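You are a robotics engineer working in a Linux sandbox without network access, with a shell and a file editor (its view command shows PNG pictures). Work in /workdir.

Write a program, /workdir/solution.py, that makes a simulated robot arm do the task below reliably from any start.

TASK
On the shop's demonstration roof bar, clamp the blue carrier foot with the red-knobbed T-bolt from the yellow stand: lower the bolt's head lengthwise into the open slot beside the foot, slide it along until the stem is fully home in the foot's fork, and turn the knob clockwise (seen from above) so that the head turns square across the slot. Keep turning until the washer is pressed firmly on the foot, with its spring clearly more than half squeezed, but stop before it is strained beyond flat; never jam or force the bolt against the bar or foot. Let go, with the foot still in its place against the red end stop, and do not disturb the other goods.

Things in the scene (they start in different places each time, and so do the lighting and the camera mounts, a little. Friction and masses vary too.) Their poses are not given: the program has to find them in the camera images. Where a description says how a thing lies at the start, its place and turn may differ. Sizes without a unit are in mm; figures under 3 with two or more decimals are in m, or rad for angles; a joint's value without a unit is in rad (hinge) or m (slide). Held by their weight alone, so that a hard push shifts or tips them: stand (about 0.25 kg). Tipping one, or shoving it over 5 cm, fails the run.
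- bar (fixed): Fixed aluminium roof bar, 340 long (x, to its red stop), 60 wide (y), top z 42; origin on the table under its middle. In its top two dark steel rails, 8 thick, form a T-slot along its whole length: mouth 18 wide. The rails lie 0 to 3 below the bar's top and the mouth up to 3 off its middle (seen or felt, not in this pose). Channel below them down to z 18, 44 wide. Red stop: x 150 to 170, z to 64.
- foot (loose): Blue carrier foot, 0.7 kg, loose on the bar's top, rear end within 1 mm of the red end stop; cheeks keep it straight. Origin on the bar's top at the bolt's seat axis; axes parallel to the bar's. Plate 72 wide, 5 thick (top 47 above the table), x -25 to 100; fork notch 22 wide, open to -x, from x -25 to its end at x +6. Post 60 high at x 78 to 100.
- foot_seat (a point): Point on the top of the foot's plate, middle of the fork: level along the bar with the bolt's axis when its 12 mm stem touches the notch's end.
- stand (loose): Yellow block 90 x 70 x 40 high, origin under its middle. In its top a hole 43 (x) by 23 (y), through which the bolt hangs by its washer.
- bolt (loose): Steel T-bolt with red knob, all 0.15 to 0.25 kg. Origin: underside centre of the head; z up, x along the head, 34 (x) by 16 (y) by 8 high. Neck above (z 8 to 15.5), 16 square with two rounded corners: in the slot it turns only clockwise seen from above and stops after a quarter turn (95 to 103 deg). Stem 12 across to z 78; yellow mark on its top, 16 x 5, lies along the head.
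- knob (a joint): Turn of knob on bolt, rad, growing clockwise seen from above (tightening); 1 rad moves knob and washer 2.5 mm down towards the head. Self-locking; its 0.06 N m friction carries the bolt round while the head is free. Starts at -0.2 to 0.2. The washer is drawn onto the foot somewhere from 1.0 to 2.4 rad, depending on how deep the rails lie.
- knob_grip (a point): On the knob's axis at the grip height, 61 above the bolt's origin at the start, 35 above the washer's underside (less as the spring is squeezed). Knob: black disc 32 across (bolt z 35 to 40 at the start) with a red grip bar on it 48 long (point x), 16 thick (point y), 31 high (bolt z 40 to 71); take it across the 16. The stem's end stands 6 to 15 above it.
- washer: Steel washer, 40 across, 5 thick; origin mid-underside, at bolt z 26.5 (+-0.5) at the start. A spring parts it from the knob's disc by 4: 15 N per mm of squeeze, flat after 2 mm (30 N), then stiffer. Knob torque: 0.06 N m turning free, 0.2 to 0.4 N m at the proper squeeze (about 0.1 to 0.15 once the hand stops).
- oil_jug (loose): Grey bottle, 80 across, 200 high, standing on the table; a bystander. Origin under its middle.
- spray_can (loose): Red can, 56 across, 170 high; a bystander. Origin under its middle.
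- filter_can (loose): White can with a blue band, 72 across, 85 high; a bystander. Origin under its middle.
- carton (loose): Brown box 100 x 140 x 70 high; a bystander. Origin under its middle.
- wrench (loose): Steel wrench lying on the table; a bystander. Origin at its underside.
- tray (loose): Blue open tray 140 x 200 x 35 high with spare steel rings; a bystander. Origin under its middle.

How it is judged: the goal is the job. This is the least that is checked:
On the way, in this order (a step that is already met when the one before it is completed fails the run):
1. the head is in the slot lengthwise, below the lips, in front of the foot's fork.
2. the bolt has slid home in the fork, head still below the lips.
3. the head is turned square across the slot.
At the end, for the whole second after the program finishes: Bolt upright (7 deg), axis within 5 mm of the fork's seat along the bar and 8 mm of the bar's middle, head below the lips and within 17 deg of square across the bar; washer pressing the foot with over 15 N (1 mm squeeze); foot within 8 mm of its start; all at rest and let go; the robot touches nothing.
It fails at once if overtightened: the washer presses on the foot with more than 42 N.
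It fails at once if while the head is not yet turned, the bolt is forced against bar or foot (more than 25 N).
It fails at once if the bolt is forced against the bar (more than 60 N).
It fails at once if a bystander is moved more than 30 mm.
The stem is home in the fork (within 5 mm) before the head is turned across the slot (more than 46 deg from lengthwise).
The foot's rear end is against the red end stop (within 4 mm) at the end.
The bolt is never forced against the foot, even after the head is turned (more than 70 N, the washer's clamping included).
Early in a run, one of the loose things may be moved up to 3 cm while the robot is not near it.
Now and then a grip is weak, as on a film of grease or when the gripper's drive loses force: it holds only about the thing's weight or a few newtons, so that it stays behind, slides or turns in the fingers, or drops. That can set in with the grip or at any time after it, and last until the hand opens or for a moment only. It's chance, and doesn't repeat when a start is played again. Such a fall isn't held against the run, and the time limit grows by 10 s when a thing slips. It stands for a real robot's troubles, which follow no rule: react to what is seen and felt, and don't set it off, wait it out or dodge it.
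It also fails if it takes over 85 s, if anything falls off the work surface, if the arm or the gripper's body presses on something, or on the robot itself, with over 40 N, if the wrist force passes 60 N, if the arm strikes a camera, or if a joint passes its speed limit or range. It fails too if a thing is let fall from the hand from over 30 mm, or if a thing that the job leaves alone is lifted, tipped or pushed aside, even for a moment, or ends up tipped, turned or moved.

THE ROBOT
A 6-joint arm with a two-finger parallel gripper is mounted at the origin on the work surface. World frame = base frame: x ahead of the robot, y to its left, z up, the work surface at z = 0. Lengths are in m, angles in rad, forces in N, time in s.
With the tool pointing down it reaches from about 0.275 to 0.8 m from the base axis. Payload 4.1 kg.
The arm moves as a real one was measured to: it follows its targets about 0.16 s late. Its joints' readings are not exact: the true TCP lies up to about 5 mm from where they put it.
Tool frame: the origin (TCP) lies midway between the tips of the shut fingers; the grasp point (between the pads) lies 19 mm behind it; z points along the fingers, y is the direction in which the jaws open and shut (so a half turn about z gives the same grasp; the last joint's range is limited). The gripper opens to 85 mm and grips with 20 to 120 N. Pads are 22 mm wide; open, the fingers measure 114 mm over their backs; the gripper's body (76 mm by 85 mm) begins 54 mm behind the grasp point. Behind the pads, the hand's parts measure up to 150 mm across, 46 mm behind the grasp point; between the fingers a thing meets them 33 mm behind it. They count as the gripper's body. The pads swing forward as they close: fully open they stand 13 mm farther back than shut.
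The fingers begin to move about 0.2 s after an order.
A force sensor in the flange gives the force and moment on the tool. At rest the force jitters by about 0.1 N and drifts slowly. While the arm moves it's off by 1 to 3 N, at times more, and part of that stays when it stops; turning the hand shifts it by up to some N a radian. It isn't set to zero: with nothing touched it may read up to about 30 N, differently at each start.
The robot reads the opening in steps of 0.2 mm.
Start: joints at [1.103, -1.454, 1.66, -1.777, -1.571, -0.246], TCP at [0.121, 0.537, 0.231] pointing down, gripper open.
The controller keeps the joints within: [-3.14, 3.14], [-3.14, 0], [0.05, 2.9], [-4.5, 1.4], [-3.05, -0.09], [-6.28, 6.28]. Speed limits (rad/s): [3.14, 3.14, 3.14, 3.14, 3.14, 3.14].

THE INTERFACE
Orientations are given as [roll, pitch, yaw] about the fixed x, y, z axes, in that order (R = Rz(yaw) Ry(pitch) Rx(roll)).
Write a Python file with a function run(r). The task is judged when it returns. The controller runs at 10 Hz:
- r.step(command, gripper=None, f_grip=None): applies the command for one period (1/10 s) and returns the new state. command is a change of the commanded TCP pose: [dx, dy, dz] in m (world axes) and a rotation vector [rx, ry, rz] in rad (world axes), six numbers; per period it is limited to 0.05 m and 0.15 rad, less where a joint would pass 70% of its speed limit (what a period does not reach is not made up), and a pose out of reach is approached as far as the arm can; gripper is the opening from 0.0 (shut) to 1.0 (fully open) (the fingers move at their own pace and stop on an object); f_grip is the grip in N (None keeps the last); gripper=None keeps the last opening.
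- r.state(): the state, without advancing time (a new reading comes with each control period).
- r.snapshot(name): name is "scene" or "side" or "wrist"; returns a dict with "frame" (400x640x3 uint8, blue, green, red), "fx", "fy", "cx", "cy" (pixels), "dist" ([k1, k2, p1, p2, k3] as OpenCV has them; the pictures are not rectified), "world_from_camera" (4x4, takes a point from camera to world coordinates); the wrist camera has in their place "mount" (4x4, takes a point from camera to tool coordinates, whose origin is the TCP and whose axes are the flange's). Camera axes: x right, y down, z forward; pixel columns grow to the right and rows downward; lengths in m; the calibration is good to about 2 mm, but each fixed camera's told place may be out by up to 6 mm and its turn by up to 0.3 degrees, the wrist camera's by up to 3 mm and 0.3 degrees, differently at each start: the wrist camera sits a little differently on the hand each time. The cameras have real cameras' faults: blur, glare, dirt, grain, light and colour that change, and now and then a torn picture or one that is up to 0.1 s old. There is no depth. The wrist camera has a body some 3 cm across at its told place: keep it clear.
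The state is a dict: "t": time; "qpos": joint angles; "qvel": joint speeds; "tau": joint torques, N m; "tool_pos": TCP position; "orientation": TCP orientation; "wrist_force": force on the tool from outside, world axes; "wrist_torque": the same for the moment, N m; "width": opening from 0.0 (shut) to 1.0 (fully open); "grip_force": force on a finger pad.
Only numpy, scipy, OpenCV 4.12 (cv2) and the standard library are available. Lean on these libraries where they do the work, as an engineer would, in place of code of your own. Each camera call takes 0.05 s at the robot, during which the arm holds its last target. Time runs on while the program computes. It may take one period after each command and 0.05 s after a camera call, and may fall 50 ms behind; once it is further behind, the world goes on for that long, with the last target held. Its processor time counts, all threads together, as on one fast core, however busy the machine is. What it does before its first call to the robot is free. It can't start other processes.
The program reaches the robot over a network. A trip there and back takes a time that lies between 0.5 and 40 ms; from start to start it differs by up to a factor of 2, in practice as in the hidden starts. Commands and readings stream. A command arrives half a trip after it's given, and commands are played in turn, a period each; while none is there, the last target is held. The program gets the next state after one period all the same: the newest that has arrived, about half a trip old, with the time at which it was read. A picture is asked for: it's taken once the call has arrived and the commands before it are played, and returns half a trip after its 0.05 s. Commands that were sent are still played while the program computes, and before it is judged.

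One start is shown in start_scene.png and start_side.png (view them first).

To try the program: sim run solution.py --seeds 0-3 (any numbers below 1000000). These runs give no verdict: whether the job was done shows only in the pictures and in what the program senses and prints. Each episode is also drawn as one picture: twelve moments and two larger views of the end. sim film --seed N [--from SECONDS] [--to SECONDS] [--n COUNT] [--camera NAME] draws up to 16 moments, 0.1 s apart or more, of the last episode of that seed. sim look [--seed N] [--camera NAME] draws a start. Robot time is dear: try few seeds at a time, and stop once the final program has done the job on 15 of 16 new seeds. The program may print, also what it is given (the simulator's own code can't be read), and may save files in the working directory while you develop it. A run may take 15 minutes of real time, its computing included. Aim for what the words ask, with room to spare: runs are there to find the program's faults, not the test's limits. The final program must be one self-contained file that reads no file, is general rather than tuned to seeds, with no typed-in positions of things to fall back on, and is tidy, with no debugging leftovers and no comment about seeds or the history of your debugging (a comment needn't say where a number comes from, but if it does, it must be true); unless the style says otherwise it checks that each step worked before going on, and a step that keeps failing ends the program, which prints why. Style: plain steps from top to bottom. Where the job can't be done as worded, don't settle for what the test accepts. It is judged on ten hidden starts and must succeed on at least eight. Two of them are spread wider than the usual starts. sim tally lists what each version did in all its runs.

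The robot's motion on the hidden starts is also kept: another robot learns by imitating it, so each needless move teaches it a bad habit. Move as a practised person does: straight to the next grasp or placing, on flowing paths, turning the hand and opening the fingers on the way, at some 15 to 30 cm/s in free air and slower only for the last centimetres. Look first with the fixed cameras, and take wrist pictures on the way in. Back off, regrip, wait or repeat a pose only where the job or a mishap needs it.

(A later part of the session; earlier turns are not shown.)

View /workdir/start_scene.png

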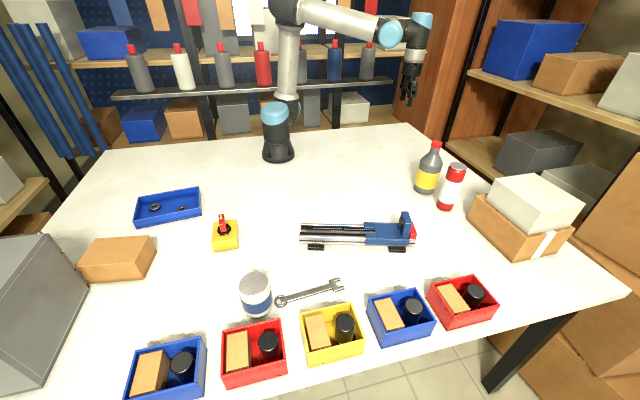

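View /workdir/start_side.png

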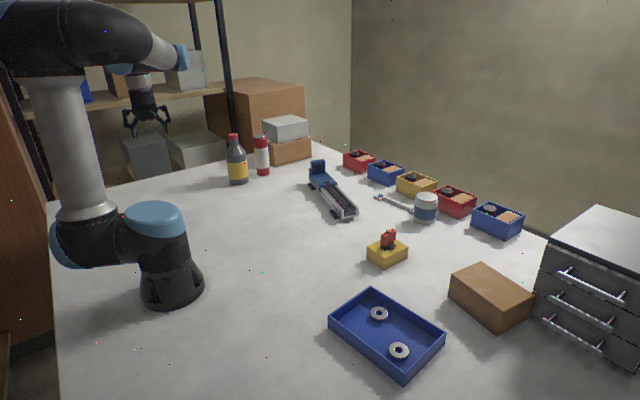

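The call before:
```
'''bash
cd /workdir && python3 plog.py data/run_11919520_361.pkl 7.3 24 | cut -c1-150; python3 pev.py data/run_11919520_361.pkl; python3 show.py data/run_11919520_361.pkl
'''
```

```text
7.42 [601.56 139.01 102.27] err [-0.11 -0.57 -4.03] yaw 1.705 F [-0.83  0.36 -2.33] T(cNm) [ 6.07 -8.66 -8.34] w 15.0 g 60
7.53 [601.43 138.77  99.51] err [-0.30 -2.91 -4.23] yaw 1.703 F [-1.05  0.17 -1.96] T(cNm) [ 1.37 -8.92 -9.92] w 15.0 g 60
7.62 [601.15 137.05  96.71] err [-0.22 -2.75 -3.24] yaw 1.700 F [-0.26  0.37 -3.07] T(cNm) [-4.09 -8.47 -8.95] w 15.0 g 60
7.78 [600.86 134.83  93.67] err [ 0.06 -0.79 -3.18] yaw 1.697 F [-1.03  0.19 -3.03] T(cNm) [-3.64 -8.12 -9.38] w 15.0 g 60
7.88 [600.81 134.31  91.74] err [ 0.12 -0.29 -1.47] yaw 1.696 F [-0.36  0.25 -2.51] T(cNm) [-5.67 -7.80 -7.55] w 15.0 g 60
7.98 [600.76 134.11  90.54] err [ 0.16 -0.09 -0.77] yaw 1.696 F [-0.84  0.37 -3.11] T(cNm) [-3.17 -7.02 -9.23] w 15.0 g 60
8.08 [600.78 134.05  89.89] err [ 0.15 -0.02 -0.61] yaw 1.695 F [-1.29  0.40 -2.74] T(cNm) [-3.41 -7.38 -9.84] w 15.0 g 60
8.18 [600.79 134.03  89.33] err [ 0.14 -0.01 -0.61] yaw 1.695 F [-1.14  0.85 -2.58] T(cNm) [-3.42 -8.01 -9.58] w 15.0 g 60
8.28 [600.79 134.02  88.80] err [ 0.14 -0.00 -0.63] yaw 1.695 F [-1.11  0.66 -2.87] T(cNm) [ -2.90  -7.94 -10.70] w 15.0 g 60
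8.38 [600.79 134.02  88.24] err [ 0.14 -0.00 -0.62] yaw 1.695 F [-0.86  0.89 -3.05] T(cNm) [-3.84 -7.59 -9.24] w 15.0 g 60
8.48 [600.79 134.02  87.69] err [ 0.14 -0.00 -0.62] yaw 1.695 F [-0.57  0.74 -3.03] T(cNm) [-2.18 -7.63 -8.15] w 15.0 g 60
8.58 [600.78 134.02  87.14] err [ 0.14 -0.00 -0.62] yaw 1.695 F [-0.44  0.49 -3.02] T(cNm) [-3.35 -9.58 -8.95] w 15.0 g 60
8.68 [600.89 134.03  86.78] err [ 0.03 -0.01 -0.81] yaw 1.695 F [-1.37  0.70  1.13] T(cNm) [-3.90 17.88 -9.21] w 15.0 g 60
8.78 [600.91 134.03  86.56] err [ 0.02 -0.01  2.41] yaw 1.695 F [ 1.18  1.26 -3.36] T(cNm) [ -0.83 -52.86  -7.83] w 15.0 g 60
8.88 [600.78 134.01  87.66] err [0.15 0.01 2.61] yaw 1.695 F [-0.73  1.31 -3.00] T(cNm) [-3.83 -7.21 -9.45] w 15.0 g 60
8.98 [600.74 134.02  89.12] err [-0.61  0.03  1.15] yaw 1.695 F [-1.05  1.41 -3.22] T(cNm) [ -3.02  -9.42 -10.85] w 15.0 g 60
9.08 [600.38 134.05  89.74] err [-0.25  0.00  0.03] yaw 1.695 F [-0.68  1.15 -3.35] T(cNm) [-1.65 -8.41 -9.04] w 15.0 g 60
9.18 [600.11 134.06  89.65] err [ 0.02 -0.00 -0.38] yaw 1.695 F [-0.74  1.03 -3.38] T(cNm) [-2.99 -7.33 -9.90] w 15.0 g 60
9.28 [600.03 134.06  89.27] err [ 0.10 -0.00 -0.55] yaw 1.695 F [-1.27  0.78 -3.33] T(cNm) [-1.76 -8.40 -8.52] w 15.0 g 60
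9.38 [599.99 134.06  88.77] err [ 0.14 -0.00 -0.60] yaw 1.695 F [-0.61  0.57 -3.50] T(cNm) [-2.62 -8.06 -9.99] w 15.0 g 60
9.48 [599.99 134.06  88.24] err [ 0.14 -0.00 -0.62] yaw 1.695 F [-0.50  0.98 -3.22] T(cNm) [-2.39 -7.30 -9.38] w 15.0 g 60
9.58 [599.98 134.06  87.69] err [ 0.14 -0.00 -0.62] yaw 1.695 F [-0.63  1.09 -3.23] T(cNm) [ -2.14  -6.24 -10.27] w 15.0 g 60
9.68 [599.98 134.06  87.15] err [ 0.15 -0.00 -0.63] yaw 1.695 F [-0.62  1.47 -2.47] T(cNm) [-3.97 -8.54 -9.96] w 15.0 g 60
9.78 [600.14 134.07  86.87] err [-0.01 -0.01 -0.90] yaw 1.695 F [-1.74  1.49  3.14] T(cNm) [-3.40 35.44 -9.88] w 15.0 g 60
9.88 [600.18 134.07  86.86] err [-0.05 -0.01  2.11] yaw 1.695 F [-1.98  1.16  2.91] T(cNm) [ -5.99  45.48 -11.10] w 15.0 g 61
9.98 [599.97 134.06  87.74] err [ 0.16 -0.00  2.53] yaw 1.695 F [ 0.10  0.42 -3.33] T(cNm) [ -3.89  -7.46 -10.39] w 15.0 g 60
10.08 [600.15 134.05  89.13] err [ 1.58 -0.07  1.14] yaw 1.695 F [-0.02  0.94 -3.51] T(cNm) [-2.02 -6.07 -8.86] w 15.0 g 60
10.18 [600.94 134.01  89.75] err [ 0.79 -0.02  0.02] yaw 1.695 F [-0.20  0.54 -3.14] T(cNm) [-2.39 -8.50 -7.94] w 15.0 g 60
10.28 [601.38 134.00  89.65] err [ 0.34 -0.01 -0.38] yaw 1.695 F [-0.58  0.31 -3.77] T(cNm) [-2.10 -7.60 -8.27] w 15.0 g 60
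10.38 [601.53 133.99  89.27] err [ 0.20 -0.00 -0.55] yaw 1.695 F [-0.47 -0.04 -3.48] T(cNm) [-0.02 -9.07 -9.28] w 15.0 g 60
10.48 [601.57 133.99  88.77] err [ 0.16 -0.00 -0.60] yaw 1.695 F [-0.54  0.49 -3.21] T(cNm) [-2.52 -7.33 -9.28] w 15.0 g 60
10.58 [601.58 133.99  88.24] err [ 0.15 -0.00 -0.62] yaw 1.695 F [-0.50  0.71 -3.34] T(cNm) [-2.16 -6.60 -9.51] w 15.0 g 60
10.68 [601.58 133.99  87.69] err [ 0.15 -0.00 -0.62] yaw 1.695 F [-0.37  1.08 -3.32] T(cNm) [-3.46 -8.60 -8.33] w 15.0 g 60
10.78 [601.58 133.99  87.14] err [ 0.14 -0.00 -0.62] yaw 1.695 F [-0.62  1.59 -3.44] T(cNm) [ -2.41  -7.98 -10.06] w 15.0 g 60
10.88 [601.59 133.99  86.60] err [ 0.14 -0.00 -0.63] yaw 1.695 F [-0.56  1.23 -3.70] T(cNm) [-0.69 -6.25 -9.73] w 15.0 g 60
10.98 [601.59 133.99  86.05] err [ 0.14 -0.00 -0.63] yaw 1.695 F [-0.80  0.89 -3.44] T(cNm) [ -1.38  -8.24 -10.73] w 15.0 g 60
11.08 [601.58 133.99  85.49] err [ 0.15 -0.00 -0.62] yaw 1.695 F [-0.21  0.61 -3.10] T(cNm) [-2.49 -6.47 -9.43] w 15.0 g 60
11.18 [601.59 133.99  84.95] err [ 0.14 -0.00 -0.63] yaw 1.695 F [-0.52  0.66 -2.90] T(cNm) [ -3.49  -8.97 -11.67] w 15.0 g 60
11.28 [601.59 133.99  84.40] err [ 0.14 -0.00 -0.63] yaw 1.695 F [-0.48  0.64 -2.48] T(cNm) [ -3.46  -7.24 -10.55] w 15.0 g 60
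11.38 [601.62 133.99  83.66] err [ 0.11 -0.00 -2.89] yaw 1.695 F [-0.07  1.21 -2.90] T(cNm) [-3.39 -7.70 -9.63] w 15.0 g 60
11.48 [601.62 134.00  81.73] err [ 0.11 -0.01 -3.96] yaw 1.695 F [-0.83  1.15 -2.46] T(cNm) [ -4.07  -8.03 -10.86] w 15.0 g 60
11.58 [601.61 133.99  79.05] err [ 0.12 -0.00 -4.28] yaw 1.695 F [-0.53  1.02 -2.35] T(cNm) [-3.79 -8.00 -8.09] w 15.0 g 60
11.68 [601.59 133.99  76.14] err [ 0.13 -0.00 -4.37] yaw 1.695 F [-0.05  0.99 -2.82] T(cNm) [-1.51 -6.57 -8.96] w 15.0 g 60
11.78 [601.60 133.99  73.17] err [ 0.13 -0.00 -4.40] yaw 1.695 F [ 0.94  0.77 -2.82] T(cNm) [-2.74 -9.19 -9.18] w 15.0 g 60
11.88 [601.55 133.99  70.37] err [ 0.18 -0.00 -2.00] yaw 1.695 F [-0.05  0.58 -2.47] T(cNm) [-2.96 -5.36 -7.75] w 15.0 g 60
12.03 [601.55 134.28  68.53] err [ 0.31  2.70 -0.16] yaw 1.695 F [-0.04  0.38 -2.69] T(cNm) [-10.34  -6.73  -8.42] w 15.0 g 60
12.13 [601.66 135.93  68.26] err [0.33 4.05 0.11] yaw 1.695 F [ 0.02  0.68 -1.72] T(cNm) [-6.85 -7.86 -9.95] w 15.0 g 60
12.23 [601.78 138.52  68.19] err [0.33 4.46 0.18] yaw 1.695 F [ 0.61 -0.71 -2.49] T(cNm) [-4.42 -7.11 -7.10] w 15.0 g 60
12.33 [601.89 141.21  68.16] err [0.26 2.57 0.21] yaw 1.695 F [-0.12  0.60 -2.75] T(cNm) [-0.92 -7.54 -6.68] w 15.0 g 60
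12.43 [601.96 142.93  68.15] err [0.22 1.64 0.22] yaw 1.695 F [-0.08  1.17 -3.40] T(cNm) [-2.43 -6.90 -9.90] w 15.0 g 60
12.53 [602.01 144.02  68.14] err [0.21 1.36 0.23] yaw 1.695 F [-0.21  0.17 -2.98] T(cNm) [-1.90 -7.99 -8.14] w 15.0 g 60
12.63 [602.05 144.91  68.14] err [0.20 1.27 0.23] yaw 1.695 F [-0.01  0.32 -3.80] T(cNm) [-1.64 -7.77 -6.08] w 15.0 g 60
12.73 [602.08 145.73  68.15] err [0.20 1.24 0.22] yaw 1.695 F [-0.46  0.48 -2.92] T(cNm) [-3.48 -6.18 -9.76] w 15.0 g 60
12.83 [602.13 146.74  68.15] err [0.30 3.53 0.22] yaw 1.695 F [-0.10  0.17 -2.70] T(cNm) [-5.99 -7.53 -8.96] w 15.0 g 60
12.93 [602.23 149.13  68.15] err [0.43 6.64 0.23] yaw 1.695 F [ 0.25  0.74 -2.43] T(cNm) [-8.92 -7.06 -9.24] w 15.0 g 60
13.03 [602.44 153.32  68.15] err [0.46 7.94 0.22] yaw 1.695 F [-1.21  0.39 -3.57] T(cNm) [ -4.37  -7.50 -10.29] w 15.0 g 60
13.13 [602.65 158.42  68.15] err [0.48 8.34 0.22] yaw 1.695 F [-0.06  0.51 -3.33] T(cNm) [-2.32 -8.62 -8.36] w 15.0 g 60
13.23 [602.88 163.80  68.15] err [0.48 8.45 0.22] yaw 1.695 F [ 0.36  0.99 -1.57] T(cNm) [-3.24 -7.18 -8.45] w 15.0 g 60
13.33 [603.12 169.26  68.15] err [0.48 8.49 0.22] yaw 1.695 F [-0.09  0.62 -4.49] T(cNm) [-2.16 -8.35 -8.74] w 15.0 g 60
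13.43 [603.35 174.74  68.14] err [0.48 8.50 0.23] yaw 1.695 F [-0.55  0.93 -2.49] T(cNm) [-4.03 -8.22 -8.80] w 15.0 g 60
13.53 [603.56 179.88  68.14] err [0.33 4.56 0.23] yaw 1.695 F [-0.35  0.97 -3.24] T(cNm) [ 3.94 -6.52 -9.38] w 15.0 g 60
13.63 [603.67 182.92  68.14] err [0.25 2.32 0.23] yaw 1.696 F [-1.13  0.39 -3.76] T(cNm) [  1.87  -7.81 -10.03] w 15.0 g 60
13.73 [603.75 184.48  68.15] err [0.20 1.56 0.22] yaw 1.695 F [-1.00  0.59 -3.48] T(cNm) [ -0.23  -6.55 -10.65] w 15.0 g 60
13.83 [603.78 185.50  68.13] err [0.21 1.34 0.24] yaw 1.695 F [-0.78  0.57 -3.08] T(cNm) [ -2.24  -6.85 -10.39] w 15.0 g 60
13.93 [603.82 186.16  68.13] err [0.20 1.48 0.24] yaw 1.695 F [-1.46 -2.12 -2.33] T(cNm) [-94.79   8.16  -8.32] w 15.0 g 60
14.03 [603.89 186.72  68.13] err [0.17 1.72 0.24] yaw 1.695 F [-1.56 -3.15 -2.14] T(cNm) [-117.58    3.09   -9.09] w 15.0 g 60
14.13 [603.93 187.17  68.14] err [0.16 2.07 0.23] yaw 1.695 F [-2.51 -7.71 -1.28] T(cNm) [-239.23   35.22   -6.83] w 15.0 g 60
14.23 [603.97 187.30  68.13] err [ 0.01 -0.74  0.24] yaw 1.695 F [-2.17 -8.41 -1.02] T(cNm) [-274.83   43.96   -6.55] w 15.0 g 60
14.38 [603.91 186.59  68.14] err [ 0.07 -0.02  0.23] yaw 1.695 F [-0.79 -2.34 -1.80] T(cNm) [-91.21   1.43  -8.73] w 15.0 g 60
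14.48 [603.89 186.43  68.13] err [ 0.08  0.06 -0.11] yaw 1.695 F [-0.43 -0.94 -1.93] T(cNm) [-57.52  -5.18  -9.43] w 15.0 g 60
14.58 [603.90 186.37  67.97] err [ 0.07  0.09 -0.30] yaw 1.695 F [-0.36 -0.98 -1.93] T(cNm) [-42.20  -5.64  -7.88] w 15.0 g 60
14.68 [603.89 186.33  67.67] err [ 0.09  0.10 -0.34] yaw 1.695 F [-0.69 -0.56 -2.09] T(cNm) [-33.88  -6.59 -10.13] w 15.0 g 60
14.78 [603.87 186.32  67.32] err [ 0.10  0.10 -0.35] yaw 1.695 F [-0.98 -0.78 -1.91] T(cNm) [-29.81  -9.14  -9.44] w 15.0 g 60
14.88 [603.87 186.31  66.97] err [ 0.11  0.10 -0.35] yaw 1.695 F [-0.98 -0.19 -2.08] T(cNm) [-27.45  -6.70  -7.84] w 15.0 g 60
14.98 [603.88 186.31  66.72] err [ 0.09  0.09 -0.45] yaw 1.695 F [-1.96 -0.01  0.19] T(cNm) [-31.37  32.56  -9.38] w 15.0 g 60
15.08 [603.90 186.32  66.52] err [ 0.05  0.08 -0.60] yaw 1.695 F [-2.83 -0.51  2.36] T(cNm) [-36.06  67.12  -8.68] w 15.0 g 60
15.18 [603.91 186.32  66.34] err [ 0.04  0.07 -0.42] yaw 1.695 F [-4.24 -0.43  4.07] T(cNm) [-40.31  95.23 -10.73] w 15.0 g 61
15.28 [603.90 186.32  66.38] err [0.05 0.07 1.14] yaw 1.695 F [-3.72 -0.29  3.38] T(cNm) [-37.47  78.72 -10.62] w 15.0 g 61
15.38 [603.86 186.32  66.87] err [0.07 0.09 0.65] yaw 1.690 F [-0.14  0.41 -2.40] T(cNm) [-21.55  -3.42  -7.55] w 15.0 g 60
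15.48 [603.78 186.31  67.09] err [0.20 0.12 0.44] yaw 1.657 F [-0.43  0.41 -4.01] T(cNm) [-23.55   2.90  -8.40] w 15.0 g 60
15.58 [603.78 186.32  67.20] err [0.27 0.11 0.33] yaw 1.582 F [-0.35 -0.50 -3.23] T(cNm) [-21.83   7.60  -4.19] w 15.0 g 60
15.68 [603.83 186.33  67.24] err [0.29 0.10 0.28] yaw 1.468 F [ 0.18  0.11 -2.03] T(cNm) [-22.78   8.09  -4.51] w 15.0 g 60
15.78 [603.90 186.33  67.25] err [0.30 0.10 0.27] yaw 1.337 F [ 0.23 -1.34 -3.58] T(cNm) [-22.08  10.83  -2.10] w 15.0 g 60
15.88 [603.96 186.32  67.25] err [0.30 0.09 0.27] yaw 1.200 F [-0.31 -0.04 -3.07] T(cNm) [-22.06  11.82   1.04] w 15.0 g 60
15.98 [604.04 186.29  67.25] err [0.30 0.09 0.27] yaw 1.061 F [ 0.56 -1.75 -3.19] T(cNm) [-22.48  14.85   2.99] w 15.0 g 60
16.08 [604.10 186.27  67.25] err [0.30 0.08 0.27] yaw 0.921 F [ 1.60  1.26 -3.15] T(cNm) [-20.71  18.57   6.56] w 15.0 g 60
16.18 [604.17 186.23  67.25] err [0.29 0.07 0.27] yaw 0.781 F [ 0.67 -0.93 -2.15] T(cNm) [-21.48  20.78   8.89] w 15.0 g 60
16.28 [604.22 186.19  67.24] err [0.29 0.05 0.28] yaw 0.641 F [-0.56 -1.32 -2.79] T(cNm) [-20.14  22.93   9.50] w 15.0 g 60
16.38 [604.28 186.13  67.25] err [0.27 0.05 0.28] yaw 0.501 F [-0.52 -2.68 -2.89] T(cNm) [-18.00  23.87  11.39] w 15.0 g 60
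16.48 [604.32 186.08  67.24] err [0.26 0.05 0.28] yaw 0.363 F [ 0.52 -2.25 -3.18] T(cNm) [-17.16  20.67  12.27] w 15.0 g 60
16.63 [604.35 186.01  67.29] err [0.23 0.12 0.93] yaw 0.213 F [ 0.66 -2.39 -3.90] T(cNm) [-13.43  18.36  12.07] w 15.0 g 60
16.73 [604.35 186.00  67.66] err [0.23 0.13 1.26] yaw 0.181 F [ 1.33 -1.80 -3.13] T(cNm) [-11.45  10.43  11.91] w 15.0 g 60
16.83 [604.39 185.99  68.28] err [0.19 0.14 1.35] yaw 0.170 F [-0.31 -1.98 -3.20] T(cNm) [-9.58  6.05 13.72] w 15.0 g 60
16.93 [604.40 185.99  68.96] err [0.18 0.14 1.37] yaw 0.167 F [ 0.81 -1.76 -2.90] T(cNm) [-11.41   7.00  12.94] w 15.0 g 60
17.03 [604.41 185.99  69.65] err [0.17 0.14 1.37] yaw 0.166 F [ 0.94 -2.22 -3.65] T(cNm) [-10.47   5.67  13.17] w 15.0 g 60
17.13 [604.41 185.99  70.35] err [0.17 0.14 1.38] yaw 0.165 F [ 1.07 -2.06 -3.38] T(cNm) [-11.86   4.51  10.45] w 15.0 g 60
17.23 [604.41 185.99  71.05] err [0.17 0.14 1.37] yaw 0.165 F [ 1.11 -1.98 -3.75] T(cNm) [-11.84   5.54  13.27] w 15.0 g 60
17.33 [604.24 185.97  71.43] err [0.33 0.16 1.70] yaw 0.165 F [  3.46  -1.75 -12.19] T(cNm) [ -0.93 -77.73  11.66] w 15.0 g 59
17.43 [604.15 185.94  71.53] err [0.46 0.18 1.19] yaw 0.162 F [  5.89  -1.36 -17.71] T(cNm) [  10.54 -157.20   19.08] w 15.0 g 59
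17.53 [604.13 185.93  71.52] err [0.61 0.15 1.15] yaw 0.142 F [  4.95  -1.76 -15.86] T(cNm) [   9.69 -113.39   20.44] w 15.0 g 59
17.63 [604.08 185.93  71.49] err [0.74 0.11 1.15] yaw 0.097 F [  2.71  -2.21 -15.06] T(cNm) [  3.27 -43.48  17.54] w 15.0 g 59
17.73 [604.11 185.88  71.47] err [0.72 0.11 0.91] yaw 0.024 F [  2.07  -3.42 -12.79] T(cNm) [-13.65 -43.00  22.00] w 15.0 g 59
17.83 [604.33 185.73  71.41] err [0.51 0.20 0.75] yaw -0.065 F [  3.49  -3.14 -13.75] T(cNm) [-18.28 -81.28  23.26] w 15.0 g 59
17.93 [604.34 185.69  71.18] err [0.53 0.19 0.74] yaw -0.162 F [  2.99  -3.54 -13.29] T(cNm) [-14.80 -82.43  24.77] w 15.0 g 59
18.03 [604.34 185.65  70.93] err [0.56 0.17 0.76] yaw -0.261 F [  4.44  -3.01 -12.92] T(cNm) [-11.38 -78.25  23.42] w 15.0 g 59
18.13 [604.35 185.60  70.69] err [0.58 0.17 0.79] yaw -0.361 F [  4.54  -3.37 -14.10] T(cNm) [ -8.84 -74.22  20.88] w 15.0 g 59
18.23 [604.35 185.55  70.44] err [0.59 0.16 0.79] yaw -0.460 F [  2.59  -3.99 -14.66] T(cNm) [ -5.30 -71.67  20.81] w 15.0 g 59
18.33 [604.35 185.51  70.20] err [0.59 0.16 0.78] yaw -0.560 F [  2.50  -2.18 -13.02] T(cNm) [ -4.11 -71.01  18.00] w 15.0 g 60
18.43 [604.34 185.47  69.95] err [0.59 0.15 0.80] yaw -0.660 F [  3.16  -3.54 -13.40] T(cNm) [ -1.99 -68.06  17.78] w 15.0 g 60
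18.53 [604.72 185.56  70.52] err [0.21 0.02 0.02] yaw -0.760 F [-1.90 -3.95 -2.34] T(cNm) [10.45 35.93 16.34] w 17.0 g 60
18.63 [604.66 185.53  70.39] err [0.26 0.05 0.14] yaw -0.850 F [-1.11 -4.49 -2.37] T(cNm) [ 5.20 38.53 15.34] w 17.0 g 4
18.73 [604.66 185.50  70.32] err [0.27 0.08 0.21] yaw -0.893 F [-1.43 -3.70 -1.76] T(cNm) [ 3.15 44.36 15.47] w 17.0 g 4
18.83 [604.91 185.58  70.52] err [0.01 0.00 0.01] yaw -0.908 F [ 0.11 -2.65 -0.98] T(cNm) [29.47 -9.37  4.66] w 30.2 g 0
18.93 [604.92 185.58  70.53] err [0.00 0.00 0.00] yaw -0.913 F [-0.08 -2.38 -0.93] T(cNm) [28.82 -6.88  3.72] w 42.3 g 0
19.03 [604.92 185.58  70.53] err [0.01 0.00 0.01] yaw -0.914 F [ 0.16 -2.48 -1.17] T(cNm) [29.78 -7.25  3.56] w 42.5 g 0
19.26 [604.92 185.59  70.39] err [-0.31 -0.01 -1.85] yaw -0.910 F [ 0.81 -2.01 -0.58] T(cNm) [29.14 -8.40  3.44] w 42.5 g 0
19.36 [604.75 185.59  69.26] err [-0.45 -0.01 -2.74] yaw -0.880 F [-0.56 -1.31 -0.62] T(cNm) [28.38 -8.28  4.42] w 42.5 g 0
19.46 [604.45 185.59  67.62] err [-0.24 -0.01 -1.62] yaw -0.839 F [ 0.28 -2.41 -0.05] T(cNm) [29.18 -4.62  5.09] w 42.5 g 0
19.56 [604.27 185.58  66.56] err [-0.06 -0.00 -0.56] yaw -0.813 F [ 1.26 -2.11 -0.74] T(cNm) [28.92 -6.27  4.34] w 42.5 g 0
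19.66 [604.22 185.58  66.16] err [-0.01  0.00 -0.16] yaw -0.803 F [ 0.43 -2.52 -0.51] T(cNm) [30.45 -5.64  5.48] w 42.5 g 0
19.76 [604.21 185.58  66.05] err [-0.00  0.00 -0.05] yaw -0.799 F [ 0.56 -2.35 -0.23] T(cNm) [30.09 -7.06  5.28] w 29.3 g 0
19.86 [604.22 185.57  66.02] err [-0.00  0.01 -0.02] yaw -0.798 F [ 0.17 -4.04  1.46] T(cNm) [ 3.44 11.60  8.78] w 15.0 g 61
19.96 [604.22 185.55  66.06] err [-0.01  0.02 -0.06] yaw -0.798 F [ 0.20 -2.79  1.00] T(cNm) [22.79  8.45  7.24] w 15.0 g 60
20.11 [604.23 185.56  66.07] err [-0.01  0.02 -0.07] yaw -0.798 F [-0.08 -2.90  1.08] T(cNm) [24.19  9.01  7.26] w 15.0 g 60
20.21 [604.21 185.56  66.11] err [-0.00  0.02  0.59] yaw -0.798 F [ 0.52 -2.84 -0.08] T(cNm) [25.72 -6.38  7.45] w 15.0 g 60
20.31 [604.16 185.55  66.36] err [0.06 0.03 1.04] yaw -0.798 F [ 1.38 -2.78 -2.69] T(cNm) [ 28.36 -34.33   8.01] w 15.0 g 60
20.41 [604.09 185.53  66.76] err [0.13 0.05 1.34] yaw -0.798 F [ 1.80 -2.57 -4.01] T(cNm) [ 26.31 -44.07   7.64] w 15.0 g 60
20.51 [604.09 185.52  67.32] err [0.12 0.05 0.38] yaw -0.800 F [ 2.62 -2.27 -5.40] T(cNm) [ 24.28 -46.74   7.63] w 15.0 g 60
20.61 [604.11 185.49  67.42] err [0.10 0.05 0.36] yaw -0.821 F [ 1.18 -1.94 -5.61] T(cNm) [ 17.30 -53.03  12.59] w 15.0 g 60
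20.71 [604.09 185.46  67.39] err [0.12 0.06 0.47] yaw -0.866 F [ 1.27 -2.72 -6.54] T(cNm) [ 20.91 -66.32  12.24] w 15.0 g 59
20.81 [604.05 185.42  67.33] err [0.15 0.08 0.37] yaw -0.939 F [ 2.79 -3.13 -7.99] T(cNm) [ 18.36 -80.38   9.57] w 15.0 g 59
20.91 [604.02 185.39  67.20] err [0.20 0.08 0.32] yaw -1.028 F [ 3.00 -2.94 -7.25] T(cNm) [ 20.40 -86.96   9.65] w 15.0 g 59
21.01 [604.01 185.37  67.01] err [0.23 0.07 0.33] yaw -1.125 F [ 1.96 -3.76 -9.03] T(cNm) [ 21.98 -88.88   8.12] w 15.0 g 59
21.11 [603.99 185.36  66.80] err [0.26 0.07 0.34] yaw -1.224 F [ 3.35 -4.12 -7.46] T(cNm) [ 26.10 -87.32   5.25] w 15.0 g 59
21.21 [603.98 185.35  66.59] err [0.30 0.07 0.38] yaw -1.323 F [ 1.21 -1.60 -9.04] T(cNm) [ 24.69 -86.95   5.95] w 15.0 g 59
21.31 [603.97 185.36  66.42] err [0.31 0.04 0.34] yaw -1.423 F [ 1.19 -3.58 -8.22] T(cNm) [ 29.56 -66.26   4.22] w 15.0 g 59
21.41 [603.98 185.38  66.29] err [0.30 0.02 0.28] yaw -1.523 F [-0.58 -3.94 -6.80] T(cNm) [ 32.89 -47.02   4.47] w 15.0 g 59
21.51 [603.97 185.40  66.16] err [0.28 0.01 0.25] yaw -1.623 F [-0.85 -2.89 -5.70] T(cNm) [ 35.37 -34.00   3.06] w 15.0 g 59
21.61 [603.96 185.42  66.04] err [ 0.24 -0.01  0.22] yaw -1.723 F [-1.31 -2.92 -4.56] T(cNm) [ 35.56 -21.18   2.45] w 15.0 g 60
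21.71 [603.93 185.45  65.94] err [ 0.24 -0.03  0.27] yaw -1.820 F [-0.99 -2.37 -4.40] T(cNm) [ 36.14 -16.00  -0.54] w 15.0 g 60
21.81 [603.92 185.47  65.90] err [ 0.24 -0.04  0.34] yaw -1.899 F [-2.26 -2.37 -4.17] T(cNm) [ 38.68 -10.12  -0.37] w 15.0 g 60
21.91 [603.90 185.49  65.85] err [ 0.26 -0.06  0.21] yaw -1.948 F [-1.36 -2.94 -3.00] T(cNm) [40.67 -8.26 -1.97] w 15.0 g 60
22.01 [603.91 185.49  65.84] err [ 0.25 -0.07  0.22] yaw -1.969 F [-1.36 -3.41 -2.75] T(cNm) [40.56  0.20 -3.58] w 15.0 g 60
22.11 [604.14 185.44  66.04] err [ 0.02 -0.02  0.03] yaw -1.977 F [-0.82 -2.96 -1.23] T(cNm) [ 25.29 -22.71 -18.79] w 28.2 g 0
22.21 [604.16 185.42  66.06] err [ 0.00 -0.00  0.00] yaw -1.979 F [-0.39 -2.95 -1.46] T(cNm) [ 23.18 -22.33 -19.22] w 41.9 g 0
22.31 [604.15 185.42  66.06] err [ 0.01 -0.00  0.01] yaw -1.980 F [-0.87 -2.76 -1.15] T(cNm) [ 22.16 -23.68 -18.21] w 42.5 g 0
22.52 [604.14 185.46  66.06] err [-0.23  0.18 -0.06] yaw -1.977 F [-0.99 -2.82 -1.43] T(cNm) [ 24.93 -25.71 -17.41] w 42.5 g 0
22.62 [604.01 185.56  66.03] err [-0.10  0.08 -0.03] yaw -1.963 F [-0.92 -2.83 -0.67] T(cNm) [ 24.40 -23.32 -16.74] w 42.5 g 0
22.73 [603.94 185.61  66.01] err [-0.03  0.03 -0.01] yaw -1.955 F [-1.03 -3.40 -1.08] T(cNm) [ 24.32 -23.74 -15.02] w 42.5 g 0
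22.82 [603.92 185.64  66.00] err [-0.01  0.00 -0.00] yaw -1.952 F [-1.15 -2.56 -1.02] T(cNm) [ 24.79 -23.96 -15.37] w 29.3 g 0
22.93 [603.89 185.65  66.00] err [ 0.01 -0.01 -0.00] yaw -1.951 F [-2.51 -2.61  4.73] T(cNm) [19.27 28.10 -9.46] w 15.0 g 61
23.02 [603.89 185.66  66.04] err [ 0.02 -0.02 -0.04] yaw -1.950 F [-1.78 -2.58 -0.03] T(cNm) [ 20.58  -7.24 -10.06] w 15.0 g 60
23.18 [603.88 185.65  66.04] err [ 0.02 -0.01 -0.04] yaw -1.950 F [-1.82 -2.72  0.15] T(cNm) [ 20.47  -6.49 -10.07] w 15.0 g 60
23.28 [603.88 185.65  66.07] err [ 0.03 -0.01  0.63] yaw -1.950 F [-1.02 -2.57 -1.52] T(cNm) [ 22.74 -24.02  -8.03] w 15.0 g 59
23.38 [603.79 185.64  66.23] err [ 0.12 -0.00  1.17] yaw -1.950 F [ 0.85 -2.01 -6.33] T(cNm) [ 29.63 -82.39  -9.07] w 15.0 g 59
23.48 [603.68 185.63  66.36] err [0.26 0.02 0.64] yaw -1.953 F [  3.20  -1.82 -11.13] T(cNm) [  43.42 -141.50   -4.08] w 15.0 g 59
23.58 [603.70 185.65  66.31] err [ 0.24 -0.00  0.37] yaw -1.967 F [  1.69  -2.00 -10.74] T(cNm) [  43.75 -128.68   -5.18] w 15.0 g 59
23.68 [603.72 185.66  66.25] err [ 0.21 -0.01  0.43] yaw -1.976 F [ 0.50 -1.61 -7.43] T(cNm) [ 39.79 -92.95  -4.21] w 15.0 g 59
23.78 [603.90 185.65  66.59] err [ 0.04 -0.00  0.09] yaw -1.979 F [-0.87 -2.81 -0.14] T(cNm) [ 24.92 -25.64 -17.56] w 28.2 g 0
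23.88 [603.93 185.65  66.68] err [ 0.01 -0.00  0.00] yaw -1.980 F [-0.89 -2.81 -0.41] T(cNm) [ 25.84 -24.63 -19.67] w 41.9 g 0
23.98 [603.80 185.62  67.46] err [0.14 0.02 9.72] yaw -1.980 F [-1.44 -2.25 -1.46] T(cNm) [ 25.26 -24.61 -16.27] w 42.5 g 0
  edges 0 [-1.87 -2.45  0.13  4.91] 1.0
-- survey 0.0
  outline 2 [ 555.02 -139.06  616.68  737.45] 0.69
  outline 2 [ 601.03  183.07 1532.38] 0.58
-- approach_stand 0.0
  outline 3 [ 559.79 -139.18  741.72] 0.75
   knob_turn 3 0.024147736035502465
  bolt 3 [ 559.72 -140.64   10.45] [-0.06  0.12 40.42 -8.55] 0.88
  outline 4 [ 559.62 -139.19  664.09] 0.91
   knob_turn 4 -0.04137144050460262
  bolt 4 [ 559.48 -139.11   14.17] [-0.01 -0.19 39.27 -8.54] 0.97
-- grip 3.91
  bolt 5 [ -0.48  -0.09 -45.01] [ -0.04  -0.05   0.02 -10.99] 0.86
-- carry_to_slot 4.76
  bolt 8 [ -0.43  -0.14 -45.22] [ -0.02  -0.18   0.07 -10.11] 0.9
-- align_with_slot 6.38
  outline 9 [ 606.24  185.75 1515.04] 0.57
  edges 9 [ 606.69  187.93 1537.66    0.07] 0.86
  edges 10 [ 606.33  194.26 1537.96   -1.28] 1.0
  bolt 10 [ -0.05  -0.02 -45.07] [ -0.01  -0.19   0.06 -10.26] 0.83
  edges 11 [ 605.92  186.66 1529.30    4.02] 1.0
  edges 12 [ 605.94  186.38 1528.04    3.97] 1.0
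  bolt 12 [  0.34  -0.13 -44.68] [ -0.02  -0.19   0.11 -10.25] 0.86
-- lower_into_slot 7.62
-- slide_home 11.88
  bolt 13 [  0.15   0.02 -44.22] [ -0.02  -0.18   0.07 -10.31] 0.76
  bolt 14 [ -0.90  -0.24 -46.12] [ -0.01  -0.18   0.06 -10.38] 0.95
-- feel_foot 14.23
   feel_foot 14 0.06702528908372181
-- turn_head_across 15.28
   knob_turn 15 -0.16738142615878004
-- draw_head_up 16.48
-- screw_down 17.43
-- find_again 18.53
  outline 16 [ 602.01  187.23 -789.61] 0.86
   knob_turn 16 0.584341757758605
  bolt 16 [604.21 185.58  21.72] [  0.37  -0.04 -45.70  33.14] 0.94
  outline 16 [ 609.00  179.91 -768.72] 0.73
   knob_turn 16 0.5479123533304788
  bolt 16 [604.25 185.51  21.77] [  0.31  -0.17 -45.80  31.32] 0.88
-- grip 19.03
  bolt 17 [ -0.36  -0.04 -44.94] [ 0.01 -0.17  0.13 34.69] 0.9
-- draw_head_up 20.11
-- screw_down 20.51
-- find_again 21.81
  outline 18 [  604.82   188.14 -1975.92] 0.89
   knob_turn 18 1.75249131633425
  bolt 18 [603.91 185.64  21.85] [   0.15   -0.06 -111.75   98.62] 0.88
  outline 18 [  601.63   173.36 -1966.42] 0.66
   knob_turn 18 0.02566359776151783
  bolt 18 [602.46 181.84  35.15] [  -0.06    1.41 -111.45   14.26] 0.5
-- grip 22.31
  bolt 19 [ -0.33   0.18 -44.47] [ 0.10  0.07 -0.09 96.91] 0.76
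-- draw_head_up 23.18
-- screw_down 23.48
-- withdraw 23.48
  outline 20 [  603.94   185.90 -1955.04] 0.9
   knob_turn 20 1.7923342957785615
  bolt 20 [604.16 186.26  21.11] [   0.28    0.27 -112.77   94.55] 0.79
```

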